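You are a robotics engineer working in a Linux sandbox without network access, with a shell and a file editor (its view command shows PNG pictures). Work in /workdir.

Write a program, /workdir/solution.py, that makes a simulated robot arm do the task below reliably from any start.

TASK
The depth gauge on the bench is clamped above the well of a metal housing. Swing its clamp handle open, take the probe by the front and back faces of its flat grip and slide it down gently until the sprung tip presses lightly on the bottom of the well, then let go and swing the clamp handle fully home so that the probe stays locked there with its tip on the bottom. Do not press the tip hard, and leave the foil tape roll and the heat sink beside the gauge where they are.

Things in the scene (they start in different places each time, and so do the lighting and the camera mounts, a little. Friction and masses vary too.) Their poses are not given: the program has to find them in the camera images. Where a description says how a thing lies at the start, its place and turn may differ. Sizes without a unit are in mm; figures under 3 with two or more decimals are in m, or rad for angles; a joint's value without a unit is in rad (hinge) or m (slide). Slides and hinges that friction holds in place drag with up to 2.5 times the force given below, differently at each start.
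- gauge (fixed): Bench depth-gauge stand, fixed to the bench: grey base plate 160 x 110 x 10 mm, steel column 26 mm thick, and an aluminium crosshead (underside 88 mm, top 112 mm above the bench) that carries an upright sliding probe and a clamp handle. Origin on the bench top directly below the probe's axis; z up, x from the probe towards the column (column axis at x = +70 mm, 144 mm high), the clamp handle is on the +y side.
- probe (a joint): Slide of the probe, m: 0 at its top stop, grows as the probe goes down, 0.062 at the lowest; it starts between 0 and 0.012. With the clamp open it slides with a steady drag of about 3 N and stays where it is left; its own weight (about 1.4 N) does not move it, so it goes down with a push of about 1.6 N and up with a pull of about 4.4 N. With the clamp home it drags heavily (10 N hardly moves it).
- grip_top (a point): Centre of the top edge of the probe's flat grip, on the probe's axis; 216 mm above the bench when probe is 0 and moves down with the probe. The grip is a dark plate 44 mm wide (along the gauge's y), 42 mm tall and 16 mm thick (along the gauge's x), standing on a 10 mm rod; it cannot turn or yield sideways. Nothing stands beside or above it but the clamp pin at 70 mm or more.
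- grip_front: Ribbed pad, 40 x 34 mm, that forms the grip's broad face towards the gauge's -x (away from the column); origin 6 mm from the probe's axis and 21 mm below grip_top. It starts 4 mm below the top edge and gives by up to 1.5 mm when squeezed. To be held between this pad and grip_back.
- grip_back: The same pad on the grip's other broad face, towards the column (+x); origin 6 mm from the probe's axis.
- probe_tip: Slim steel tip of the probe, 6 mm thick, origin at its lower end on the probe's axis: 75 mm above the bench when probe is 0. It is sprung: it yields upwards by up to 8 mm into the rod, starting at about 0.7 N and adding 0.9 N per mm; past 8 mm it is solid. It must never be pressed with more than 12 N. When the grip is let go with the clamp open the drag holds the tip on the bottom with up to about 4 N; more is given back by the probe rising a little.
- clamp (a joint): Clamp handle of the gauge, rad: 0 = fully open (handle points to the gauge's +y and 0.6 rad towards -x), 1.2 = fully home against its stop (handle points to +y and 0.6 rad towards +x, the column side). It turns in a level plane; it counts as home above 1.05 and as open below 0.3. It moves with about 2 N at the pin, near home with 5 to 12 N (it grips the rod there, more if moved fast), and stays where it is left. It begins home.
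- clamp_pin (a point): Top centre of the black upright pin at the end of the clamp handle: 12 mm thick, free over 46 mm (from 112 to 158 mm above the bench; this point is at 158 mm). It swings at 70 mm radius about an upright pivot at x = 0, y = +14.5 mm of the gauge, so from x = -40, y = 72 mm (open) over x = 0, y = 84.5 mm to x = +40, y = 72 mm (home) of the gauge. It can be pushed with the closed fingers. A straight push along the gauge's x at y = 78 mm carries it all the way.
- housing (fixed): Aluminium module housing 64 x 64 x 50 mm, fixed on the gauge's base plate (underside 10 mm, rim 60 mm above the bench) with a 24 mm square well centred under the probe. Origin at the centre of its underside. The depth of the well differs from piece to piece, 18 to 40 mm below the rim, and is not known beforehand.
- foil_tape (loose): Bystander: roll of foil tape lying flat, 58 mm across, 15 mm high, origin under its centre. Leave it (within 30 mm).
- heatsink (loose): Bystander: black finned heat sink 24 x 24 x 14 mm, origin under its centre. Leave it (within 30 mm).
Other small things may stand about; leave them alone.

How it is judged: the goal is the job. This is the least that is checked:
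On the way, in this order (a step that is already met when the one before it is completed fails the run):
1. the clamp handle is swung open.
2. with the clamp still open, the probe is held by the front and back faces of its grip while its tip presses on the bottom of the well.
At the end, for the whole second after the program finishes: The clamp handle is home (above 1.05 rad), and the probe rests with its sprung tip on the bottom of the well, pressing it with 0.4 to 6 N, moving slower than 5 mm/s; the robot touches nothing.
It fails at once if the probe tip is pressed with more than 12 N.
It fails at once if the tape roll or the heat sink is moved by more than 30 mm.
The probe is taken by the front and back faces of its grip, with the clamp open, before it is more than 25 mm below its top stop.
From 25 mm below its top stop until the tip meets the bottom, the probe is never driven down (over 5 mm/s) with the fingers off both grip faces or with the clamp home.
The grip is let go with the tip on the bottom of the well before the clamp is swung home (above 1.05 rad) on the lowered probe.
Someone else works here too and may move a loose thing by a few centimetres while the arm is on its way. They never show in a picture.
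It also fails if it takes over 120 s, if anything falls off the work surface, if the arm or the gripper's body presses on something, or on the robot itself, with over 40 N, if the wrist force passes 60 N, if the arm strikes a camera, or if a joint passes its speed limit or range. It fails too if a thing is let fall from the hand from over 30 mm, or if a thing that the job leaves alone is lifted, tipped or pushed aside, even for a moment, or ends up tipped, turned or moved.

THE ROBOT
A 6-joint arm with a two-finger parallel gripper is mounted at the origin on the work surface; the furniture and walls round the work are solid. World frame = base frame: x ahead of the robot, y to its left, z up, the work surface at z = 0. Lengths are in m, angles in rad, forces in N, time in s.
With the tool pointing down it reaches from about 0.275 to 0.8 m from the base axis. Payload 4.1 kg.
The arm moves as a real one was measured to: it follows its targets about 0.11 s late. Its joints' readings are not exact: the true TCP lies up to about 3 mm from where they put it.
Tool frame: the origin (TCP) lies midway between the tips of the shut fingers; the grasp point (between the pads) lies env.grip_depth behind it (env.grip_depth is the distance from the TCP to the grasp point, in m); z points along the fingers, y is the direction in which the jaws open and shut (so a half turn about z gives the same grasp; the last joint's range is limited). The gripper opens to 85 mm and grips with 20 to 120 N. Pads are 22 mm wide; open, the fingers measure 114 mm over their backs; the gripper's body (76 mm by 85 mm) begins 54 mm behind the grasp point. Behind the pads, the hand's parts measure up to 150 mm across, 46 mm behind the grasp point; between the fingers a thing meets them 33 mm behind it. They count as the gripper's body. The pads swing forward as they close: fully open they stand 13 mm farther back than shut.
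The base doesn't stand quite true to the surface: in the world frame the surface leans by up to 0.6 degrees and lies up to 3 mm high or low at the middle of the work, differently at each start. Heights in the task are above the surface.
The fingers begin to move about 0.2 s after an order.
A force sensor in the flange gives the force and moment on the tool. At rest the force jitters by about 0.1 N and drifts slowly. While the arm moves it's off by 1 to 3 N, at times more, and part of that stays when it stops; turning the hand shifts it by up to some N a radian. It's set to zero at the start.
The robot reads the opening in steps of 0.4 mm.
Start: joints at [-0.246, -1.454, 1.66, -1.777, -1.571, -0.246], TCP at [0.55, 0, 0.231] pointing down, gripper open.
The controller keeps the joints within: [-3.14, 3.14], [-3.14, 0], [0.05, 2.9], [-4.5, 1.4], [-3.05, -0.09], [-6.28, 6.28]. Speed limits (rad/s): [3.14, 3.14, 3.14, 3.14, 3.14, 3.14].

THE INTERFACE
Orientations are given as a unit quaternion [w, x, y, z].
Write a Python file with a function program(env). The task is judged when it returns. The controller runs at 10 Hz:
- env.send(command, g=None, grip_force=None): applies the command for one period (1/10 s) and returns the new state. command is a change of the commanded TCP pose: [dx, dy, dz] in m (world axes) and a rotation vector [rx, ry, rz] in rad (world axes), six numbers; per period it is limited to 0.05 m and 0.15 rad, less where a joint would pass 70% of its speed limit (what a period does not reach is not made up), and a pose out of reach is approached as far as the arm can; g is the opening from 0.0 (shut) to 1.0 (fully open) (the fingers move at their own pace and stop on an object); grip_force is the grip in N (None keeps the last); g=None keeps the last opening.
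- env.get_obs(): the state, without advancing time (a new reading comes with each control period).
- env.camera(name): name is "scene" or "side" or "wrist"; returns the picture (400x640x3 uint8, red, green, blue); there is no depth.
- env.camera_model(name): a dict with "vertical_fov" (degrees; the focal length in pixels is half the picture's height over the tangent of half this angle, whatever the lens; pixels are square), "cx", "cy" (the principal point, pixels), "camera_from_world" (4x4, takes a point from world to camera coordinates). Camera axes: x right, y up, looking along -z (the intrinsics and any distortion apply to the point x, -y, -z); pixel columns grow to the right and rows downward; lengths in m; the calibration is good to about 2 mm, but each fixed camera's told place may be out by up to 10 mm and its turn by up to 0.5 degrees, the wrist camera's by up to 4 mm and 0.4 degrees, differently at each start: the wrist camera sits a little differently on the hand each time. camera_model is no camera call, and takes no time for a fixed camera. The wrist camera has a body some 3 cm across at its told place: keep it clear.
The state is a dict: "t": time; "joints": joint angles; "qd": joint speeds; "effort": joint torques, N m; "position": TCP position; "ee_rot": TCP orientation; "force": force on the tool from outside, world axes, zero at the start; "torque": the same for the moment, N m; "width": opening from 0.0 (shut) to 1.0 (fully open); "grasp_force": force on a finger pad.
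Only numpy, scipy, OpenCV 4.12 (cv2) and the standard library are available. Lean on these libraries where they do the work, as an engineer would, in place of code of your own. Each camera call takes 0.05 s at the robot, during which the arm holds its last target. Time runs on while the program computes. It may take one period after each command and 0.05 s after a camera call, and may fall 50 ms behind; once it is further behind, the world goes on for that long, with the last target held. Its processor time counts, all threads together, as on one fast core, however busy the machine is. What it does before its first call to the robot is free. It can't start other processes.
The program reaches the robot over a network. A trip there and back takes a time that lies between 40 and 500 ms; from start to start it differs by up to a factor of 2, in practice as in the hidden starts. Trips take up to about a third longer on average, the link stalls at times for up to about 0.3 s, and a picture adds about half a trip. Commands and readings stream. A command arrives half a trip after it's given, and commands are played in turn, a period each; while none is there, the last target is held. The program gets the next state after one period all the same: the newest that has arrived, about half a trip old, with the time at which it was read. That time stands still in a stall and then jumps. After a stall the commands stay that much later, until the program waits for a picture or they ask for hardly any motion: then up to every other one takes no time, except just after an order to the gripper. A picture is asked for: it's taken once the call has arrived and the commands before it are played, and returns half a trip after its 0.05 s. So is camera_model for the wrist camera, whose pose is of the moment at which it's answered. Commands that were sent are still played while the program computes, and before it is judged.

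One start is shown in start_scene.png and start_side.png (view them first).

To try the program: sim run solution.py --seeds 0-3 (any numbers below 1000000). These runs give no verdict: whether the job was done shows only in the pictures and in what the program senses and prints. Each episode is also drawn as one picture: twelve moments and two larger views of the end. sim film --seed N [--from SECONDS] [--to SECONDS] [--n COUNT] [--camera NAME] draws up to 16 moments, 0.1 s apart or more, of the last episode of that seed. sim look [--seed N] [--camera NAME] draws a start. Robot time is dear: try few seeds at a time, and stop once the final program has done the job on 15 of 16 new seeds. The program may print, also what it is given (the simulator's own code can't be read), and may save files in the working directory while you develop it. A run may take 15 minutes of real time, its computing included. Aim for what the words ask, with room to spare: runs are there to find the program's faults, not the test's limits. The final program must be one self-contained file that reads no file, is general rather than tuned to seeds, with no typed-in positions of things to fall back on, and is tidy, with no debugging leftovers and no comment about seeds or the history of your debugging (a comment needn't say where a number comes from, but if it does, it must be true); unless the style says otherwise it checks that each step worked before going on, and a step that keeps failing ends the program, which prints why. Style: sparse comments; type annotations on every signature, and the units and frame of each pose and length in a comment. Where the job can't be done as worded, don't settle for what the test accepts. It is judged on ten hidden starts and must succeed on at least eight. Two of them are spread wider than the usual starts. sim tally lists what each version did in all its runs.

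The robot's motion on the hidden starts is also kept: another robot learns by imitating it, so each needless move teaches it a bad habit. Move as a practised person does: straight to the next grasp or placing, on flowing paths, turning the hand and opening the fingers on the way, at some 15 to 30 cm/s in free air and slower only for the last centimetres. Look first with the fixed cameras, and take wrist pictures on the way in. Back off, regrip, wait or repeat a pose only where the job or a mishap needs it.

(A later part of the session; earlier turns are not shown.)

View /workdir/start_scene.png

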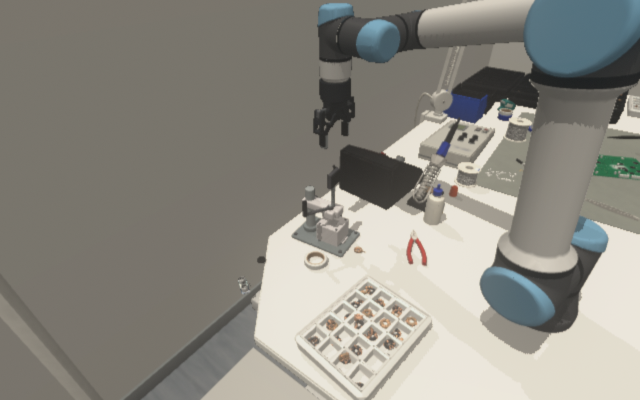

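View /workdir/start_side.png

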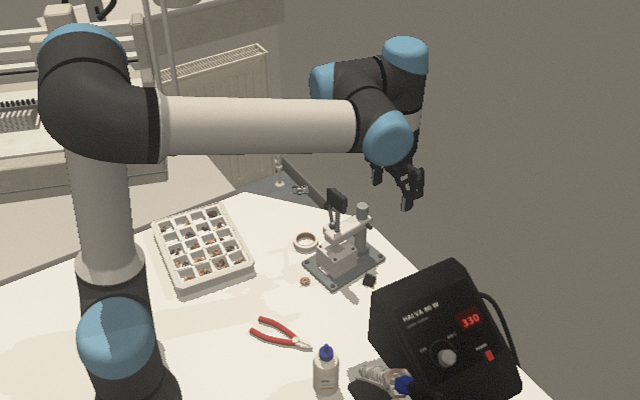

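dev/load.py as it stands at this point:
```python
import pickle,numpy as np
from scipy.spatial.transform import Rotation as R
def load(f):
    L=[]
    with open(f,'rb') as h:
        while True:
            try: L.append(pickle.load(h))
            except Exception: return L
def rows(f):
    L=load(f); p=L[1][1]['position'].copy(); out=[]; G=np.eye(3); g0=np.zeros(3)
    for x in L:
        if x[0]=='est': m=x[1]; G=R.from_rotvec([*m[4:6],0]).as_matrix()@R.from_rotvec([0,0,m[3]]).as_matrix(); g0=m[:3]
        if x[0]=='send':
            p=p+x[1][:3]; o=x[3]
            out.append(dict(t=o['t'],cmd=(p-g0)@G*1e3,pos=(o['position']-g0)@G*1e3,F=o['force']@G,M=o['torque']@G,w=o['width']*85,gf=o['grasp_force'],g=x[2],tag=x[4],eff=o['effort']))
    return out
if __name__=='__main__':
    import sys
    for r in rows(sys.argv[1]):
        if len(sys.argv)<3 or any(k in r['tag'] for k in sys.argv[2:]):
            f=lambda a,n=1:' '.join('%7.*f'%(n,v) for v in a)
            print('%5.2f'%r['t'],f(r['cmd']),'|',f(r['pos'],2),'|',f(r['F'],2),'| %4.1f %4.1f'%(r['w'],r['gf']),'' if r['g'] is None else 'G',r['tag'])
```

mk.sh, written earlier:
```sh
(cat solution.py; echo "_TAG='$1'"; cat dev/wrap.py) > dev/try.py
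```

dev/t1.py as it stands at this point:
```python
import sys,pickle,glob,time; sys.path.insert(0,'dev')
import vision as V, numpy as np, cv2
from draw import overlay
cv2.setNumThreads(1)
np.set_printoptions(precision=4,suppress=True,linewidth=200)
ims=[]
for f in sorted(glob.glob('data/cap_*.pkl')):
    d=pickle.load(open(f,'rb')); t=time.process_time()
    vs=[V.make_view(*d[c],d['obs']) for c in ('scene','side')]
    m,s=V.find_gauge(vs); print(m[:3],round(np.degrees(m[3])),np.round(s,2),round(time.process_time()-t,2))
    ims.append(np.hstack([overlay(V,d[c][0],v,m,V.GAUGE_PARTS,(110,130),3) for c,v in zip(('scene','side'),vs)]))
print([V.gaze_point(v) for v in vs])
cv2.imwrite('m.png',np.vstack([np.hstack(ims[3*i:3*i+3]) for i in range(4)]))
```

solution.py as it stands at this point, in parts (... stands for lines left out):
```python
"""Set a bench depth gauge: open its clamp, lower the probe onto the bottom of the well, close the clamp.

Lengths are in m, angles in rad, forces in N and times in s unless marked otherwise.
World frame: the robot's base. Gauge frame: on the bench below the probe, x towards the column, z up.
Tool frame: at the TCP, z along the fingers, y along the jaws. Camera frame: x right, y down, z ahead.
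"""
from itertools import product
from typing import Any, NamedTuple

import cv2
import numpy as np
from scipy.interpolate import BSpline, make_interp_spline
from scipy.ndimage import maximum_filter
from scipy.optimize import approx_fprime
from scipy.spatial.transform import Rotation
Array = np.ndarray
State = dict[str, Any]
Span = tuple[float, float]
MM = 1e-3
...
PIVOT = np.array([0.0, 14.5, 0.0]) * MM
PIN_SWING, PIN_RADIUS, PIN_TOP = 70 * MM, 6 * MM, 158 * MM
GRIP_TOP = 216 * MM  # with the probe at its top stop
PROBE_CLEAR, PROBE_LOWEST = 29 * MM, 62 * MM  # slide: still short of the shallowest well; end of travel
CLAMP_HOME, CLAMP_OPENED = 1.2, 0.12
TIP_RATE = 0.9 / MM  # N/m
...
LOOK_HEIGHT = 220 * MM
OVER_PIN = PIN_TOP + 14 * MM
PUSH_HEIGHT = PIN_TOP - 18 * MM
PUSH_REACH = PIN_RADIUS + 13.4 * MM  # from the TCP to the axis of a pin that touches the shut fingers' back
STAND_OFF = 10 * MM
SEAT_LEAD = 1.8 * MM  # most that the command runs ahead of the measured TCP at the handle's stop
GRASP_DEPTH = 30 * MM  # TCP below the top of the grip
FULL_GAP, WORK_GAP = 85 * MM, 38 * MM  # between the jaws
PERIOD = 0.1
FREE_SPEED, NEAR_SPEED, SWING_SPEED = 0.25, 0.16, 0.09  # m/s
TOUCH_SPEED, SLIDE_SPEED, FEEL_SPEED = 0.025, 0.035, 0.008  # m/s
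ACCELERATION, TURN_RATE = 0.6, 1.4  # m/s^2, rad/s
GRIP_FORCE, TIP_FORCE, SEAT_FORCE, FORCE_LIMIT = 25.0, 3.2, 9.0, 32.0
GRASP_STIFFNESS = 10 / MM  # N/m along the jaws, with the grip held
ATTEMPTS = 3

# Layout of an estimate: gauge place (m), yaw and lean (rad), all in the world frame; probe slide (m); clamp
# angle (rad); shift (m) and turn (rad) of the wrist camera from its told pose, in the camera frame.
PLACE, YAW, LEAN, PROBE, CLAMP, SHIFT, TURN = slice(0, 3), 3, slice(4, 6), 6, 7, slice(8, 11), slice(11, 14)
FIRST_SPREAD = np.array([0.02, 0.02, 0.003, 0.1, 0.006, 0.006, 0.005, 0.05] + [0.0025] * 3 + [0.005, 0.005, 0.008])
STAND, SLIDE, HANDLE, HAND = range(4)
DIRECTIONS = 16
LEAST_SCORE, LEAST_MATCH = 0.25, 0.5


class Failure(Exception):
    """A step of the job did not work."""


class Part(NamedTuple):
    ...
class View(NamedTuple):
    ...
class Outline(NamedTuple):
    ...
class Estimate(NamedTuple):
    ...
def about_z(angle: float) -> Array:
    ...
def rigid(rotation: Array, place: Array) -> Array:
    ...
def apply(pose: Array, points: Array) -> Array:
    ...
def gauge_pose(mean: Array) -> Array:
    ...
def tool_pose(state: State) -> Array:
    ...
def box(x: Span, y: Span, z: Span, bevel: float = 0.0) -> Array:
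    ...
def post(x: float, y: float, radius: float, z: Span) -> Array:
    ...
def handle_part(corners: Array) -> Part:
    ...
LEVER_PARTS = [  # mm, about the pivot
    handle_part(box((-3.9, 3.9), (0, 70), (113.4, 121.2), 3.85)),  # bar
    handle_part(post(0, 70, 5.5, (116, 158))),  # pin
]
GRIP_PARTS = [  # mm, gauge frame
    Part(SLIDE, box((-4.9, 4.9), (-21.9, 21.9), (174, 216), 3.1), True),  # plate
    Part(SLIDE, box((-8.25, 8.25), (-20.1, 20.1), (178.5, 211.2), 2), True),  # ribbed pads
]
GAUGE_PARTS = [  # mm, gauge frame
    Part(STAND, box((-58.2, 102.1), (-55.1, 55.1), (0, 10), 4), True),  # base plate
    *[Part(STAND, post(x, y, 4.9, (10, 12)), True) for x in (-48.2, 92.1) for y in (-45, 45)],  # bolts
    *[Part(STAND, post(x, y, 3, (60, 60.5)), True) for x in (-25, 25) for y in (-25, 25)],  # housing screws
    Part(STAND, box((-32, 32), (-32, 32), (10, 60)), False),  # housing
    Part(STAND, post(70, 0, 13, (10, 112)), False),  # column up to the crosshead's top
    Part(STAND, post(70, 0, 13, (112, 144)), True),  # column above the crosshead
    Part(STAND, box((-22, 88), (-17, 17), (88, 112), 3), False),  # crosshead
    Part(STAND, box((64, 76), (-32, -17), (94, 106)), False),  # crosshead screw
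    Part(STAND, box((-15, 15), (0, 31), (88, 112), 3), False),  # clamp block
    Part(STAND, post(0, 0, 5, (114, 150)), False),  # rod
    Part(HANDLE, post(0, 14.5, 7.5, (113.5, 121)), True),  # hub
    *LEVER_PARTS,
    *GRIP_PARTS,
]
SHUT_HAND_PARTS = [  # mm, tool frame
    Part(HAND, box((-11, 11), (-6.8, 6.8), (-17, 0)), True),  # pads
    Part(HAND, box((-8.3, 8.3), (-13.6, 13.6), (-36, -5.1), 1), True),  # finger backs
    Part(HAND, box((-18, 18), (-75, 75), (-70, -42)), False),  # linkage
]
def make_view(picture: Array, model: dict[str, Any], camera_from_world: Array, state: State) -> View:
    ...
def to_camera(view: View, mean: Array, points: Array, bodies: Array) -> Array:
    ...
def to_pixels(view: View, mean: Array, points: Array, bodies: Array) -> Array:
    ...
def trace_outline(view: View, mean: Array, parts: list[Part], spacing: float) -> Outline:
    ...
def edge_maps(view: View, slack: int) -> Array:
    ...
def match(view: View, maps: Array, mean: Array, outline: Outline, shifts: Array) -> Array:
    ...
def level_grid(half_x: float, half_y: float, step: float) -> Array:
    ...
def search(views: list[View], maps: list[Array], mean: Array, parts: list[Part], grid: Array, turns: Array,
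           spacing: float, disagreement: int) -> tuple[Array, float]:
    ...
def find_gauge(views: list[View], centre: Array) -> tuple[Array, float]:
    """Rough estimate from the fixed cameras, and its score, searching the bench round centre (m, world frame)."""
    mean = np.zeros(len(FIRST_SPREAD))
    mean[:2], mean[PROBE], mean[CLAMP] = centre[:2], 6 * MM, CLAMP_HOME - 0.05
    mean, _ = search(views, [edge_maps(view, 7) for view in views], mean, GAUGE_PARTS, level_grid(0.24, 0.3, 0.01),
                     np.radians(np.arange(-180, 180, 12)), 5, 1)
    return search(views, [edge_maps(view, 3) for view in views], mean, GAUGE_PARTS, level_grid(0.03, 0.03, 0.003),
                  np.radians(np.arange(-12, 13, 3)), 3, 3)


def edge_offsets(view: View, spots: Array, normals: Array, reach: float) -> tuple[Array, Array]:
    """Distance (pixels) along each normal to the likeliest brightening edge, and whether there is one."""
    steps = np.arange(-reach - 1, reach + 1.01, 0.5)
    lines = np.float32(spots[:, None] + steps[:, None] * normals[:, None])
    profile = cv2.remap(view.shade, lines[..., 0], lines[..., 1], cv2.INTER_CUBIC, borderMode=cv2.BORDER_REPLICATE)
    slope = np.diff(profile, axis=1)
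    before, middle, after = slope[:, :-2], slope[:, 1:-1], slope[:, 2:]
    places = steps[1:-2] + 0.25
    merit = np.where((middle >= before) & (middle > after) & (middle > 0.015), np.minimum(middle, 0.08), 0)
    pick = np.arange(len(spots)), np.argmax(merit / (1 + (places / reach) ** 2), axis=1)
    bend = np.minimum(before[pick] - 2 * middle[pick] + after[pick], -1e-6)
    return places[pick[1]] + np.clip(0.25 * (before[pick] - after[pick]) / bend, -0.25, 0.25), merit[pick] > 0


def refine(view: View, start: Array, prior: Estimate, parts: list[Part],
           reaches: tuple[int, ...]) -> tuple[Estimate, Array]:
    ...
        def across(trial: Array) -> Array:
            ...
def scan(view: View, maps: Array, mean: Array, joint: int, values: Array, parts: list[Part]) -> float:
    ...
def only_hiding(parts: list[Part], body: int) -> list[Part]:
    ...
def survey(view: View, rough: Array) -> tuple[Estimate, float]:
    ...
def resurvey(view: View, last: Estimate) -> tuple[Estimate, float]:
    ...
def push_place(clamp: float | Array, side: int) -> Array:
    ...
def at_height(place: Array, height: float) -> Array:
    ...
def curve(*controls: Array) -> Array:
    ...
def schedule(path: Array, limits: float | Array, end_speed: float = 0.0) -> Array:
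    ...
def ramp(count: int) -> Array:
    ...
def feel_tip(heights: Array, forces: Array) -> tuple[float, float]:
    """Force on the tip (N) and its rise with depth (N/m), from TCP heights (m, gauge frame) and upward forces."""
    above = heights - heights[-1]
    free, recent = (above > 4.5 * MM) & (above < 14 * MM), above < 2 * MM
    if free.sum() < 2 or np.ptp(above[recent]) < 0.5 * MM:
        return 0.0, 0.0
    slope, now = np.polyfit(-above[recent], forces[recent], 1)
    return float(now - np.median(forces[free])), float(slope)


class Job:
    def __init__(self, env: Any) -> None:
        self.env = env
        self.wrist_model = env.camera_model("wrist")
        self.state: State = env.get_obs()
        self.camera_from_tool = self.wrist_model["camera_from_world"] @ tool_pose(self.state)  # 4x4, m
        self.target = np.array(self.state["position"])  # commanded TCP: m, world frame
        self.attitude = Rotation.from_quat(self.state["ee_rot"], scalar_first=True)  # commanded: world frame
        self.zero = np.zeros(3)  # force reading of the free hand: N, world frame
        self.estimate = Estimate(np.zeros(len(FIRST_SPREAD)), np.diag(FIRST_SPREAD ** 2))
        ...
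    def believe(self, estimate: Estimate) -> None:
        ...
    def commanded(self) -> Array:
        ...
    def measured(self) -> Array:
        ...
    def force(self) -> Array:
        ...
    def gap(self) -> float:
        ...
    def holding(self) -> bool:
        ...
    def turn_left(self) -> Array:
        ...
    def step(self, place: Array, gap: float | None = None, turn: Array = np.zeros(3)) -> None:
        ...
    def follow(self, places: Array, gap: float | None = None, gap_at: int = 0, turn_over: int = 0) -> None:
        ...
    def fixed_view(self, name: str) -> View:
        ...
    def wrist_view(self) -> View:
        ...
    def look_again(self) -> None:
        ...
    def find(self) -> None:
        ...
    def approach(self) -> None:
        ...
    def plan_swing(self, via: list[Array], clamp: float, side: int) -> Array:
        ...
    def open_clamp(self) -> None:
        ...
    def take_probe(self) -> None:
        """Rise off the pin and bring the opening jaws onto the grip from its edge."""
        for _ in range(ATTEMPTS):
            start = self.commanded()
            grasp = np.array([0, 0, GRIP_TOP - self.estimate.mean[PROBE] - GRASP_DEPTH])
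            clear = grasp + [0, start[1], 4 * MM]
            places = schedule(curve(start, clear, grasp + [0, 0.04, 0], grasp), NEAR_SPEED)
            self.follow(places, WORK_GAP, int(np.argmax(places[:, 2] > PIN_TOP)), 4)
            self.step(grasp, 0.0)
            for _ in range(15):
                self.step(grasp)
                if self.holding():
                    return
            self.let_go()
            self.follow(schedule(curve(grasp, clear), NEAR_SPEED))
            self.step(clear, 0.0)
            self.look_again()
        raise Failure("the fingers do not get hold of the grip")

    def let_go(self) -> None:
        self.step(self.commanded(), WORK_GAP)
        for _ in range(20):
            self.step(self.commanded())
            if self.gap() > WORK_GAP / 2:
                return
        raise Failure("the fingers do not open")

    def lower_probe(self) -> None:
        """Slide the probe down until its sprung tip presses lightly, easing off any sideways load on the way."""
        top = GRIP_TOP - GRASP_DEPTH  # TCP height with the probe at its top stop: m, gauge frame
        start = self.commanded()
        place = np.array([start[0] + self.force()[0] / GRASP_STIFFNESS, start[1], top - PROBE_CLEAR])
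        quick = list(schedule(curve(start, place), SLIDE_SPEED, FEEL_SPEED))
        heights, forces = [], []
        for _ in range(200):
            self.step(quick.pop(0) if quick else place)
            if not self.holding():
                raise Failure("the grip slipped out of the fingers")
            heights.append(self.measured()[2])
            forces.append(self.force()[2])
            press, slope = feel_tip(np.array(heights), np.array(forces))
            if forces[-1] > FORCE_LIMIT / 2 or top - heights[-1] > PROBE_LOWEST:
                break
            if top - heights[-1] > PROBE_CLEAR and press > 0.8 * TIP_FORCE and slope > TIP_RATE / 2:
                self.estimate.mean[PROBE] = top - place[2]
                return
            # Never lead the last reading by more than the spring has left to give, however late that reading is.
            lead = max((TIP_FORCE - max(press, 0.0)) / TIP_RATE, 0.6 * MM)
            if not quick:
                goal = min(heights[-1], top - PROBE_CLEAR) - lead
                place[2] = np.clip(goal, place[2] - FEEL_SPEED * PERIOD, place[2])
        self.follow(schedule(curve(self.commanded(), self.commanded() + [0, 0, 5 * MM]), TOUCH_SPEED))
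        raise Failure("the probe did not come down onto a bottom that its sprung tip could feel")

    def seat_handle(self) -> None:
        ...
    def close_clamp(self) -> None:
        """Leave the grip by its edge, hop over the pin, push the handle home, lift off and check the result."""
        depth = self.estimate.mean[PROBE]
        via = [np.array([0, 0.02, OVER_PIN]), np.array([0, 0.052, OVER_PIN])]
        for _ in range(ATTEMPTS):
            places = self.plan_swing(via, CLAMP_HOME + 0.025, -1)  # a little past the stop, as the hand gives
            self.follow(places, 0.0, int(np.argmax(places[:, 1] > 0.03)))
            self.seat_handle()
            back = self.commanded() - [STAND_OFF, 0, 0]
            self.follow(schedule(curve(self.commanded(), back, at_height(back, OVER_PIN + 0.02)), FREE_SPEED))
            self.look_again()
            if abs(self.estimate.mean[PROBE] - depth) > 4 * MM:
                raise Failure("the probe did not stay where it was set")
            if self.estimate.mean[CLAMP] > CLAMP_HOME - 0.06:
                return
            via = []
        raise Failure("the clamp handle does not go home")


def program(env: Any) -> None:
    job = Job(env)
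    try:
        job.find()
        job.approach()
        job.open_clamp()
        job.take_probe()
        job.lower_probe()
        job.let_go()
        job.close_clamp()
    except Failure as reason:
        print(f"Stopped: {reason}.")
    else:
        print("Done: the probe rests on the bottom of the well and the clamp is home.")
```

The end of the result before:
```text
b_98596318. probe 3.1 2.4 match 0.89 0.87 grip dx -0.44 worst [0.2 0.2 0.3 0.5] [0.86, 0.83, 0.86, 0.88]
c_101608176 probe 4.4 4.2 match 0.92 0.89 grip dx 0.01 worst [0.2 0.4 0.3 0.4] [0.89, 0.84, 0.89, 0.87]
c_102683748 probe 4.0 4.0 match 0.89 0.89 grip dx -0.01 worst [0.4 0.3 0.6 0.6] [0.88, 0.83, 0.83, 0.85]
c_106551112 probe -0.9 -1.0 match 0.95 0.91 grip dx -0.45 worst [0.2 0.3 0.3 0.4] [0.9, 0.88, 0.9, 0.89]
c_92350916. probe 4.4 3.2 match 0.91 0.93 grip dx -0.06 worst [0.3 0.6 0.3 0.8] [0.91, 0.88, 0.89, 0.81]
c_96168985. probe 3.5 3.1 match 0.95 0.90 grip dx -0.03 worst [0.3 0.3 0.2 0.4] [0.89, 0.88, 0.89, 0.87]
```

```bash
cd /workdir; cat > dev/t5.py <<'E'
import sys,glob,pickle; sys.path.insert(0,'.')
import solution as V, numpy as np
from scipy.ndimage import maximum_filter
for f in sorted(glob.glob('data/cap_*.pkl')):
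    d=pickle.load(open(f,'rb')); vs=[V.make_view(*d[c],d[c][1]['camera_from_world'],d['obs']) for c in ('scene','side')]
    best,s=V.find_gauge(vs,np.array([.55,0,0]))
    m=np.zeros(14); m[0]=.55; m[6]=.006; m[7]=1.15; g=V.level_grid(.24,.3,.01); S=[]; maps=[V.edge_maps(v,7) for v in vs]; Y=np.radians(np.arange(-180,180,12))
    for y in Y:
        m[3]=y; sc=[V.match(v,mp,m,V.trace_outline(v,m,V.GAUGE_PARTS,5),g.reshape(-1,3)).reshape(g.shape[:2]) for v,mp in zip(vs,maps)]
        S.append([.8*maximum_filter(x,3)+.2*x for x in sc])
    S=np.array(S); near=(np.linalg.norm(g[...,:2]+[.55,0]-best[:2],axis=-1)<.035)[None]&(abs(Y-best[3])<.35)[:,None,None]
    T=S.mean(1); i=np.unravel_index(np.where(near,-1,T).argmax(),T.shape)
    print(best[:2].round(2),'fine %.2f'%s,'both %.2f/%.2f'%(T[near].max(),T[~near].max()),'scene %.2f/%.2f'%(S[:,0][near].max(),S[:,0][~near].max()),'side %.2f/%.2f'%(S[:,1][near].max(),S[:,1][~near].max()),'false at',(g[i[1],i[2],:2]+[.55,0]).round(2),round(np.degrees(Y[i[0]]-best[3])))
E
python3 dev/t5.py; sh dev/mk.sh d; sim run dev/try.py --seeds 5-8 | grep -v drawn; python3 dev/summ.py d
```

```text
[0.48 0.1 ] fine 0.45 both 0.33/0.24 scene 0.36/0.32 side 0.35/0.27 false at [0.53 0.1 ] -183
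[0.5  0.14] fine 0.55 both 0.39/0.25 scene 0.39/0.29 side 0.38/0.30 false at [0.54 0.13] 183
[0.43 0.06] fine 0.56 both 0.42/0.26 scene 0.38/0.32 side 0.47/0.28 false at [0.47 0.07] -177
[0.45 0.03] fine 0.44 both 0.34/0.24 scene 0.37/0.29 side 0.32/0.26 false at [0.49 0.02] 180
[0.49 0.09] fine 0.55 both 0.38/0.29 scene 0.39/0.35 side 0.38/0.27 false at [0.54 0.1 ] -174
[0.51 0.02] fine 0.45 both 0.31/0.23 scene 0.39/0.32 side 0.25/0.23 false at [ 0.48 -0.02] 81
[0.46 0.16] fine 0.58 both 0.38/0.29 scene 0.41/0.32 side 0.37/0.31 false at [0.5  0.15] 183
[0.48 0.08] fine 0.54 both 0.39/0.25 scene 0.43/0.30 side 0.35/0.26 false at [0.52 0.07] 180
[0.5  0.08] fine 0.53 both 0.36/0.27 scene 0.36/0.38 side 0.37/0.27 false at [0.49 0.08] -21
[0.44 0.02] fine 0.51 both 0.35/0.22 scene 0.33/0.28 side 0.38/0.27 false at [0.48 0.03] -177
[0.43 0.13] fine 0.54 both 0.36/0.26 scene 0.38/0.32 side 0.36/0.28 false at [0.48 0.13] -177
[0.51 0.08] fine 0.52 both 0.39/0.30 scene 0.39/0.32 side 0.40/0.31 false at [0.55 0.1 ] -186
seed 5: ran (18.64 s, 0.33 s of it while the program computed)
  peaks (forces smoothed over 0.04 s; joint_speed as a share of its limit): {'wrist_N': 14.48, 'joint_speed': 0.47}
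  printed:
    data/run_d_92350916.pkl
      [ 480.   77.    0. -419.] 0.54
      [ 481.9   68.4   -2.2 -412.     4.2   -0.5    6.  1183.7    2.1   -1.8    1.2   -2.     1.7   -0.1] [0.91 0.   0.97 0.94]
      [ 481.9   68.2   -2.1 -411.7    4.8   -1.4    4.4 1184.     2.2   -1.9    1.2   -2.5    1.5    0.5] [0.91 1.   0.98 0.91]
      [ 482.    69.2   -2.1 -417.2    7.1   -1.2    3.5  126.8    1.8   -1.5    1.3   -0.4    3.3   -4.9] [0.92 0.95 1.   0.  ]
      [ 482.    69.2   -2.1 -417.5    7.2   -1.1   42.9 1200.7    1.8   -1.5    1.3   -0.3    3.1   -5. ] [0.95 1.   0.99 0.  ]
    Done: the probe rests on the bottom of the well and the clamp is home.
seed 6: ran (21.27 s, 0.33 s of it while the program computed)
  peaks (forces smoothed over 0.04 s; joint_speed as a share of its limit): {'wrist_N': 18.88, 'joint_speed': 0.56}
  printed:
    data/run_d_106551112.pkl
      [493.  87.   0. 314.] 0.56
      [ 488.4   77.2    2.1  320.9    1.5    1.5    6.  1183.8    2.3    2.1   -2.2   -2.4    2.4    0.1] [0.95 0.   1.   0.92]
      [ 488.3   77.1    2.2  320.6    1.8    1.8   -0.8 1184.1    2.3    2.2   -2.2   -2.6    2.4   -0.5] [0.96 1.   1.   0.92]
      [487.2  77.5   2.4 315.3   2.3   4.5  -1.3 133.6   2.2   2.5  -2.1  -1.2   2.   -6.1] [0.91 0.96 1.   0.  ]
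      [ 487.3   77.5    2.6  315.1    2.3    4.6   56.6 1200.9    2.3    2.4   -2.1   -1.3    1.9   -6.3] [0.95 1.   0.98 0.  ]
    Done: the probe rests on the bottom of the well and the clamp is home.
seed 7: ran (17.67 s, 0.38 s of it while the program computed)
  peaks (forces smoothed over 0.04 s; joint_speed as a share of its limit): {'wrist_N': 13.88, 'joint_speed': 0.51}
  printed:
    data/run_d_90997351.pkl
      [ 463.  160.    0. -471.] 0.58
      [ 472.5  151.6    0.4 -463.6    5.8   -3.     6.  1136.9    0.4    1.1   -0.8   -5.2   -0.1   -0.7] [0.98 0.   1.   0.89]
      [ 472.3  151.5    0.9 -464.     6.3   -3.5    2.1 1137.     0.4    1.1   -0.3   -5.6   -0.3   -1.2] [0.98 1.   1.   0.89]
      [ 472.6  152.6    0.8 -470.1    8.7   -4.8    1.2  124.5   -0.2    1.7   -0.3   -2.7    2.6   -7.4] [0.95 0.96 0.98 0.  ]
      [ 472.6  152.6    0.8 -469.9    8.6   -4.9   49.8 1200.1   -0.2    1.7   -0.3   -2.8    2.7   -7.4] [0.95 0.99 0.96 0.  ]
    Done: the probe rests on the bottom of the well and the clamp is home.
seed 8: ran (19.36 s, 0.32 s of it while the program computed)
  peaks (forces smoothed over 0.04 s; joint_speed as a share of its limit): {'wrist_N': 17.32, 'joint_speed': 0.49}
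  printed:
    data/run_d_104908975.pkl
      [430.  61.   0. -52.] 0.56
      [ 431.1   71.5   -0.5  -66.3   -0.7    3.7    6.  1116.6   -0.2    2.6   -0.5   -1.2    2.2    2.6] [0.96 0.   1.   0.94]
      [ 430.9   71.5   -0.4  -67.5   -1.3    3.1    1.3 1117.9   -0.2    2.7   -0.2   -0.8    1.5    1.9] [0.96 1.   1.   0.95]
      [431.5  71.8  -0.4 -67.6  -0.7   1.9   0.7 118.3  -0.7   2.9  -0.2   0.    4.7   0. ] [0.94 0.96 1.   0.  ]
      [ 431.5   71.8   -0.2  -67.5   -0.6    1.8   52.4 1199.5   -0.7    2.9   -0.2    0.     4.8    0. ] [0.95 0.97 1.   0.  ]
    Done: the probe rests on the bottom of the well and the clamp is home.
4 run
d_92350916.pk T16.6 graspFx  -2.8 Fy -0.2 endFx -2.9 drag 2.3 noise 0.37 press 3.5 squash 3.1 contact@38.6 seat 12 stop 19.8 openF 11 gap@40 38 p0 4.4/3.5 open 0.13 home 1.201 dprobe 0.9 rough 9 lag 0.13
d_90997351.pk T15.9 graspFx  -6.6 Fy -0.9 endFx -3.4 drag 4.3 noise 0.26 press 2.8 squash 2.4 contact@46.3 seat 11 stop 19.8 openF 7 gap@40 38 p0 2.1/1.2 open 0.12 home 1.200 dprobe 0.7 rough 13 lag 0.12
d_106551112.p T19.2 graspFx  -9.8 Fy  0.9 endFx -4.5 drag 5.8 noise 0.21 press 3.3 squash 2.8 contact@52.3 seat 16 stop 19.6 openF 10 gap@40 38 p0 -0.8/-1.3 open 0.13 home 1.201 dprobe 1.1 rough 11 lag 0.18
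d_104908975.p T17.3 graspFx  -5.7 Fy -0.6 endFx -2.9 drag 2.4 noise 0.24 press 3.7 squash 3.3 contact@47.9 seat 15 stop 19.7 openF 7 gap@40 38 p0 1.3/0.7 open 0.12 home 1.199 dprobe 1.0 rough 11 lag 0.28
```

```bash
cd /workdir; python3 - <<'E'
s=open('solution.py').read()
def rep(a,b):
    global s
    assert s.count(a)==1,(a,s.count(a)); s=s.replace(a,b)
a,b=s.index("    mean, _ = search(views, [edge_maps(view, 7)"),s.index("def edge_offsets")
s=s[:a]+'''    loose, tight = ([edge_maps(view, slack) for view in views] for slack in (7, 3))
    finds = []
    for quarter in np.array_split(np.radians(np.arange(-180, 180, 12)), 4):
        coarse, _ = search(views, loose, mean, GAUGE_PARTS, level_grid(0.24, 0.3, 0.01), quarter, 5, 1)
        finds.append(search(views, tight, coarse, GAUGE_PARTS, level_grid(0.03, 0.03, 0.003),
                            np.radians(np.arange(-12, 13, 3)), 3, 3))
    return max(finds, key=itemgetter(1))


'''+s[b:]
rep("from typing","from operator import itemgetter\nfrom typing")
a,b=s.index("    above = heights - heights[-1]"),s.index("class Job")
s=s[:a]+'''    above = heights - heights[-1]
    drag = forces[(above > 4.5 * MM) & (heights < heights[0] - MM)][-10:]
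    if not len(drag):
        return 0.0, 0.0
    since = np.flatnonzero(above > 1.5 * MM)[-1]
    slope, now = np.polyfit(-above[since:], forces[since:], 1)
    return float(now - np.median(drag)), float(slope)


'''+s[b:]
rep("class Job:\n",'class Job:\n    """The steps of the job. Places, heights and offsets are the TCP\'s, in m in the gauge frame, unless marked."""\n\n')
rep("            self.step(clear, 0.0)\n","")
rep("if forces[-1] > FORCE_LIMIT / 2 or top","if press > 2.5 * TIP_FORCE or forces[-1] > FORCE_LIMIT / 2 or top")
rep("> 4 * MM:\n                raise Failure(\"the probe did not stay","> 2.5 * MM:\n                raise Failure(\"the probe did not stay")
rep('''    def lower_probe(self) -> None:
        """Slide the probe down until its sprung tip presses lightly, easing off any sideways load on the way."""''','''    def lower_probe(self) -> float:
        """Slide the probe down, easing off any sideways load, until its tip presses lightly; gives that force (N)."""''')
rep("top - place[2]\n                return\n","top - place[2]\n                return press\n")
rep("        job.lower_probe()\n","        press = job.lower_probe()\n")
rep('''        print("Done: the probe rests on the bottom of the well and the clamp is home.")''','''        print(f"Done: tip set with about {press:.1f} N, probe {job.estimate.mean[PROBE] / MM:.1f} mm down, "
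              f"clamp at {job.estimate.mean[CLAMP]:.2f} rad.")''')
rep("LEAST_SCORE, LEAST_MATCH = 0.25, 0.5","LEAST_SCORE, LEAST_MATCH = 0.25, 0.5  # edge score in the fixed pictures; matched share in a wrist picture")
open('solution.py','w').write(s)
E
cat > dev/t6.py <<'E'
import sys; sys.path.insert(0,'.')
import solution as V, numpy as np
class Env:
    def __init__(s,rng,trip,noise):
        s.r=rng; s.z0=.186-rng.uniform(0,.012); s.zc=.186-rng.uniform(.033,.055)+rng.uniform(-.0015,.0015); s.cmd=s.z=s.z0; s.q=[s.z0]*int(round(trip/.1)); s.drag=rng.uniform(1.6,6.1)
        s.e=0; s.n=noise; s.stall=0; s.min=s.z; s.o=s.obs()
    def tip(s,z): c=s.zc-z; return 0 if c<0 else .7+900*c
    def obs(s):
        s.e=.9*s.e+s.r.normal(0,s.n*.436)
        return dict(position=np.array([0,0,s.z]),ee_rot=[0,1,0,0],width=.145,grasp_force=25,force=np.array([0,0,(s.drag if s.z<s.z0-2e-4 else 2)+s.tip(s.z)+s.e+s.r.normal(0,.15)]))
    def camera_model(s,n): return {'camera_from_world':np.eye(4)}
    def get_obs(s): return s.o
    def send(s,c,g,f):
        s.cmd+=c[2]; s.q.append(s.cmd); s.z+=.65*(s.q.pop(0)+3e-4-s.z); o=s.obs()
        if s.stall: s.stall-=1
        else:
            s.o=o
            if s.r.random()<.06: s.stall=3
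        return s.o
for trip in (.1,.3,.6):
  for noise in (.25,.5,.8):
    R=[];bad=0
    for k in range(300):
        e=Env(np.random.default_rng(k),trip,noise); j=V.Job(e)
        try: j.lower_probe(); R.append(e.tip(e.cmd+3e-4))
        except V.Failure: bad+=1
    R=np.array(R); print(trip,noise,'stopped',bad,'outside',((R<.4)|(R>6)).sum(),np.percentile(R,[0,2,50,98,100]).round(1))
E
python3 dev/t6.py; python3 - <<'E'
import sys,glob,pickle,time; sys.path.insert(0,'.')
import solution as V, numpy as np
S=V.search
for f in sorted(glob.glob('data/cap_*.pkl')):
    d=pickle.load(open(f,'rb')); vs=[V.make_view(*d[c],d[c][1]['camera_from_world'],d['obs']) for c in ('scene','side')]
    sc=[]
    def spy(*a):
        r=S(*a); sc.append(round(r[1],2)); return r
    V.search=spy; t=time.time(); b,s=V.find_gauge(vs,np.array([.55,0,0])); print(b[:2].round(3),round(np.degrees(b[3])),sorted(sc[1::2]),round(time.time()-t,2))
E
```

```text
0.1 0.25 stopped 0 outside 0 [2.2 2.6 3.1 3.6 3.9]
0.1 0.5 stopped 0 outside 0 [1.7 2.2 3.1 4.2 4.8]
0.1 0.8 stopped 0 outside 3 [0.  1.6 3.2 4.8 5.6]
0.3 0.25 stopped 0 outside 0 [2.5 2.7 3.3 3.9 4.1]
0.3 0.5 stopped 0 outside 0 [1.8 2.3 3.4 4.3 5. ]
0.3 0.8 stopped 0 outside 5 [0.  1.2 3.6 5.  5.6]
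0.6 0.25 stopped 0 outside 0 [2.6 2.8 3.4 3.9 4. ]
0.6 0.5 stopped 0 outside 0 [2.1 2.3 3.5 4.3 4.6]
0.6 0.8 stopped 0 outside 13 [0.  0.  3.6 5.1 5.4]
[0.481 0.099] 3 [0.22, 0.32, 0.45, 0.46] 0.85
[0.503 0.137] -15 [0.17, 0.18, 0.35, 0.55] 0.72
[0.43  0.064] -3 [0.34, 0.35, 0.5, 0.56] 0.8
[0.447 0.034] -12 [0.16, 0.18, 0.27, 0.44] 0.8
[0.493 0.087] 18 [0.17, 0.35, 0.4, 0.55] 0.8
[0.507 0.023] -9 [0.19, 0.2, 0.26, 0.45] 0.86
[0.463 0.16 ] -27 [0.18, 0.22, 0.32, 0.58] 0.71
[0.48  0.077] -24 [0.22, 0.24, 0.3, 0.54] 0.86
[0.5  0.08] -15 [0.2, 0.21, 0.36, 0.53] 0.86
[0.443 0.018] 9 [0.17, 0.32, 0.51, 0.51] 0.89
[0.433 0.13 ] -3 [0.35, 0.36, 0.54, 0.54] 0.85
[0.51  0.076] 30 [0.21, 0.21, 0.35, 0.52] 0.82
```

```bash
cd /workdir; python3 - <<'E'
s=open('solution.py').read()
def rep(a,b):
    global s
    assert s.count(a)==1,(a,s.count(a)); s=s.replace(a,b)
rep("heights, forces = [], []","heights, forces, felt = [], [], 0")
rep('''            if top - heights[-1] > PROBE_CLEAR and press > 0.8 * TIP_FORCE and slope > TIP_RATE / 2:
''','''            on_spring = top - heights[-1] > PROBE_CLEAR and press > 0.8 * TIP_FORCE and slope > TIP_RATE / 2
            felt = felt + 1 if on_spring else 0
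            if felt == 2:
''')
open('solution.py','w').write(s)
E
python3 dev/t6.py
sh dev/mk.sh f; cat >> dev/try.py <<'E'
_ps, _h, _seat = Job.plan_swing, Job.holding, Job.seat_handle
_n = dict(o=0, c=0, h=0, s=0)
def plan_swing(self, via, clamp, side):
    k = 'o' if side == 1 else 'c'; _n[k] += 1
    return _ps(self, via, (0.5 if side == 1 else 0.9) if _n[k] == 1 else clamp, side)
def holding(self):
    _n['h'] += 1
    return _n['h'] > 15 and _h(self)
def seat_handle(self):
    _n['s'] += 1
    if _n['s'] > 1: _seat(self)
Job.plan_swing, Job.holding, Job.seat_handle = plan_swing, holding, seat_handle
E
sim run dev/try.py --seeds 9;  python3 dev/load.py $(ls -t data/run_f* | head -1) take
```

```text
0.1 0.25 stopped 0 outside 0 [2.4 2.6 3.1 3.7 3.9]
0.1 0.5 stopped 0 outside 0 [2.  2.3 3.2 4.3 4.8]
0.1 0.8 stopped 0 outside 2 [0.  1.7 3.3 5.  5.7]
0.3 0.25 stopped 0 outside 0 [2.5 2.7 3.4 3.9 4.1]
0.3 0.5 stopped 0 outside 0 [1.8 2.3 3.5 4.4 5.2]
0.3 0.8 stopped 0 outside 2 [0.  1.6 3.6 5.  5.6]
0.6 0.25 stopped 0 outside 0 [2.6 2.8 3.4 3.9 4.1]
0.6 0.5 stopped 0 outside 0 [2.1 2.3 3.5 4.4 4.6]
0.6 0.8 stopped 0 outside 8 [0.  0.  3.7 5.1 5.4]
seed 9: ran (28.64 s, 0.69 s of it while the program computed)
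  peaks (forces smoothed over 0.04 s; joint_speed as a share of its limit): {'wrist_N': 17.3, 'joint_speed': 0.53}
  printed:
    data/run_f_97400137.pkl
      [433. 130.   0. -52.] 0.55
      [ 444.8  118.4   -0.   -13.2   -4.6    3.3    6.  1171.6    2.7    2.1   -0.7    2.     3.4    0.3] [0.92 0.   0.97 0.92]
      [ 444.7  118.8   -0.7  -14.    -5.6    3.8   -0.7 1170.6    2.6    2.    -1.4    2.5    3.4    0. ] [0.95 0.99 0.98 0.89]
      [444.6 119.4  -1.2 -16.1  -4.3   3.7  -1.8 510.2   2.4   2.4  -1.4   4.3   4.5  -2.3] [0.93 0.99 0.96 0.  ]
      [444.4 119.5  -1.1 -16.9  -4.5   4.5  -1.9 130.4   2.3   2.3  -1.4   3.9   4.6  -3.4] [0.95 0.97 1.   0.  ]
      [444.5 119.5  -1.  -17.   -4.7   4.9  -1.5 131.8   2.4   2.3  -1.4   3.8   4.2  -3.6] [0.97 0.94 0.97 0.  ]
      [444.4 119.5  -0.9 -17.   -4.6   4.9  46.4 885.6   2.4   2.3  -1.4   3.8   4.1  -3.5] [0.99 0.99 0.99 0.  ]
      [ 444.4  119.4   -0.7  -17.5   -4.7    4.8   46.8 1202.2    2.4    2.3   -1.4    3.7    4.4   -3.9] [0.96 0.94 0.99 0.  ]
    Done: tip set with about 3.1 N, probe 46.8 mm down, clamp at 1.20 rad.
seed 9 drawn, picture: /workdir/pics/film_26_9.png
1 run
 8.80   -12.3    76.5   142.5 |  -12.63   76.67  140.13 |    0.66    1.12    0.59 | -0.0  1.6  take_probe/follow
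 8.86   -10.4    76.3   150.0 |  -12.63   76.67  140.14 |    0.96    1.25    0.47 | -0.0  1.6  take_probe/follow
 9.00    -7.3    75.4   162.5 |  -12.60   76.68  140.15 |    0.76    1.36    0.75 | -0.0  1.6 G take_probe/follow
 9.06    -3.7    72.6   176.5 |  -12.63   76.65  140.32 |    0.55    1.04   -1.69 | -0.0  1.6  take_probe/follow
 9.19    -1.2    67.5   186.3 |  -12.26   76.38  142.98 |   -2.71   -1.31   -1.12 | -0.0  0.0  take_probe/follow
 9.29    -0.1    61.2   189.9 |  -10.55   76.14  149.80 |   -2.71   -1.27   -1.45 |  0.0  0.0  take_probe/follow
 9.38    -0.0    52.1   189.4 |   -7.87   75.31  160.13 |   -2.91   -1.14   -0.92 |  0.0  0.0  take_probe/follow
 9.49    -0.0    38.2   188.6 |   -4.23   72.72  173.78 |   -2.73   -1.17   -0.63 | 12.1  0.0  take_probe/follow
 9.60     0.0    23.3   188.2 |   -1.57   67.88  184.04 |   -2.88   -1.01    0.12 | 28.2  0.0  take_probe/follow
 9.70     0.0    10.4   188.0 |   -0.25   61.53  188.61 |   -2.31   -0.89    0.21 | 37.9  0.0  take_probe/follow
 9.79     0.0     2.7   188.0 |   -0.01   53.30  189.20 |   -2.49   -0.88    0.16 | 37.9  0.0  take_probe/follow
 9.89     0.0    -0.0   187.9 |    0.07   40.77  188.73 |   -2.20   -1.10   -0.03 | 37.9  0.0  take_probe/follow
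 9.97     0.0    -0.0   187.9 |    0.09   28.90  188.30 |   -2.20   -1.16   -0.70 | 37.9  0.0 G take_probe
10.07     0.0    -0.0   187.9 |    0.07   16.66  188.05 |   -2.74   -1.90   -0.18 | 37.9  0.0  take_probe
10.19     0.0    -0.0   187.9 |    0.08    5.11  187.96 |   -2.49   -1.81   -0.34 | 37.9  0.0  take_probe
10.30     0.0    -0.0   187.9 |    0.02    0.94  187.93 |   -2.33   -1.65   -0.39 | 37.9  0.0  take_probe
10.38     0.0    -0.0   187.9 |    0.03    0.16  187.94 |   -2.37   -1.10   -0.50 | 37.9  0.0  take_probe
10.47     0.0    -0.0   187.9 |    0.02   -0.02  187.93 |   -2.51   -1.08   -0.71 | 29.7  0.0  take_probe
10.60     0.0    -0.0   187.9 |   -0.43   -0.01  187.74 |  -12.92   -1.96    0.06 | 12.1 28.8  take_probe
10.69     0.0    -0.0   187.9 |   -0.53   -0.00  187.68 |   -9.82   -2.14    1.17 | 12.1 28.8  take_probe
10.80     0.0    -0.0   187.9 |   -0.54   -0.00  187.68 |   -9.41   -1.65    0.95 | 12.1 28.8  take_probe
10.88     0.0    -0.0   187.9 |   -0.51   -0.01  187.72 |   -9.84   -1.80    1.09 | 12.1 28.8  take_probe
11.00     0.0    -0.0   187.9 |   -0.52   -0.00  187.73 |   -9.42   -1.91    1.21 | 12.1 28.8  take_probe
11.07     0.0    -0.0   187.9 |   -0.53    0.03  187.71 |   -9.68   -1.67    0.94 | 12.1 28.8  take_probe
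11.16     0.0    -0.0   187.9 |   -0.55   -0.02  187.67 |   -9.84   -1.69    0.95 | 12.1 28.8  take_probe
11.30     0.0    -0.0   187.9 |   -0.53    0.02  187.72 |   -9.59   -1.82    1.11 | 12.1 28.8  take_probe
11.40     0.0    -0.0   187.9 |   -0.54    0.02  187.67 |   -9.62   -1.80    1.12 | 12.1 28.8  take_probe
11.48     0.0    -0.0   187.9 |   -0.52   -0.01  187.72 |   -9.61   -1.92    1.16 | 12.1 28.8  take_probe
11.59     0.0    -0.0   187.9 |   -0.52   -0.02  187.68 |   -9.76   -1.79    0.77 | 12.1 28.8 G take_probe/let_go
11.69     0.0    -0.0   187.9 |   -0.57    0.01  187.69 |   -9.55   -1.86    1.16 | 12.1 28.8  take_probe/let_go
11.79     0.0    -0.0   187.9 |   -0.51   -0.02  187.73 |   -9.70   -1.80    1.03 | 12.1 28.8  take_probe/let_go
11.90     0.0    -0.0   187.9 |   -0.52   -0.02  187.70 |   -9.76   -1.75    0.98 | 12.1 28.8  take_probe/let_go
11.98     0.0    -0.0   187.9 |   -0.54   -0.02  187.68 |   -9.56   -1.72    1.02 | 12.1 28.8  take_probe/let_go
12.09     0.0    -0.0   187.9 |   -0.13   -0.01  187.84 |   -2.81   -1.25   -0.34 | 22.9  0.0  take_probe/let_go
12.19    -0.0     2.6   188.1 |   -0.01   -0.02  187.91 |   -2.41   -1.34   -0.30 | 37.2  0.0  take_probe/follow
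12.30     0.0    10.4   188.5 |   -0.03   -0.02  187.89 |   -2.59   -1.20   -0.33 | 37.9  0.0  take_probe/follow
12.40     0.0    23.4   189.2 |   -0.02   -0.02  187.93 |   -2.49   -1.30   -0.21 | 37.9  0.0  take_probe/follow
12.48     0.0    38.2   189.9 |   -0.01    0.09  187.95 |   -2.91   -1.25   -0.53 | 37.9  0.0  take_probe/follow
12.60    -0.0    53.1   190.7 |    0.02    2.39  188.04 |   -2.29   -2.11   -0.79 | 37.9  0.0  take_probe/follow
12.68    -0.0    66.1   191.4 |    0.01    6.73  188.24 |   -2.60   -2.44   -0.23 | 37.9  0.0  take_probe/follow
12.78     0.0    73.9   191.8 |    0.10   17.81  188.88 |   -2.70   -2.82   -0.98 | 37.9  0.0  take_probe/follow
12.89    -0.0    76.5   191.9 |    0.14   32.67  189.64 |   -2.75   -2.23   -0.19 | 37.9  0.0  take_probe/follow
13.00    -0.0    76.5   191.9 |    0.13   48.47  190.48 |   -2.34   -1.56   -0.22 | 37.9  0.0  take_probe/look_again/wrist_view
13.09    -0.0    76.5   191.9 |    0.10   60.72  191.15 |   -2.78   -1.07   -0.53 | 37.9  0.0  take_probe/look_again/wrist_view
13.18    -0.0    76.5   191.9 |    0.05   69.60  191.56 |   -2.82   -1.73   -0.13 | 37.9  0.0  take_probe/look_again/wrist_view
13.91    -0.1    73.9   191.4 |   -0.13   76.40  191.92 |   -2.83   -1.94   -0.37 | 37.9  0.0 G take_probe/follow
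14.00    -0.0    66.1   190.4 |   -0.13   76.38  191.91 |   -2.71   -1.96   -0.29 | 37.9  0.0  take_probe/follow
14.10    -0.0    53.2   189.0 |   -0.16   76.39  191.85 |   -2.82   -1.93   -0.26 | 37.9  0.0  take_probe/follow
14.21     0.0    38.3   188.1 |   -0.13   75.77  191.73 |   -2.63   -1.78   -0.58 | 37.9  0.0  take_probe/follow
14.31    -0.0    23.4   187.7 |   -0.04   72.42  191.22 |   -2.36   -0.74   -0.47 | 37.9  0.0  take_probe/follow
14.41     0.0    10.5   187.5 |    0.01   64.39  190.21 |   -1.85   -0.95   -0.25 | 37.9  0.0  take_probe/follow
14.51     0.0     2.7   187.5 |    0.09   52.04  189.04 |   -2.13   -0.91   -0.82 | 37.9  0.0  take_probe/follow
14.60    -0.0    -0.0   187.5 |    0.10   39.54  188.29 |   -2.20   -1.24   -0.18 | 37.9  0.0  take_probe/follow
14.71    -0.0    -0.0   187.5 |    0.10   24.32  187.77 |   -2.07   -1.52   -0.11 | 37.9  0.0 G take_probe
14.80    -0.0    -0.0   187.5 |    0.10   12.93  187.58 |   -2.61   -1.74   -0.62 | 37.9  0.0  take_probe
14.89    -0.0    -0.0   187.5 |    0.10    5.14  187.54 |   -2.42   -1.65   -0.16 | 37.9  0.0  take_probe
14.98    -0.0    -0.0   187.5 |    0.02    1.29  187.47 |   -2.45   -1.49   -0.26 | 37.9  0.0  take_probe
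15.11    -0.0    -0.0   187.5 |    0.02    0.07  187.47 |   -2.73   -0.89   -0.24 | 37.9  0.0  take_probe
15.20    -0.0    -0.0   187.5 |    0.01   -0.02  187.48 |   -2.55   -1.00   -0.37 | 26.1  0.0  take_probe
15.31    -0.0    -0.0   187.5 |   -0.63    0.01  187.20 |  -11.60   -1.35    0.64 | 12.1 28.4  take_probe
```

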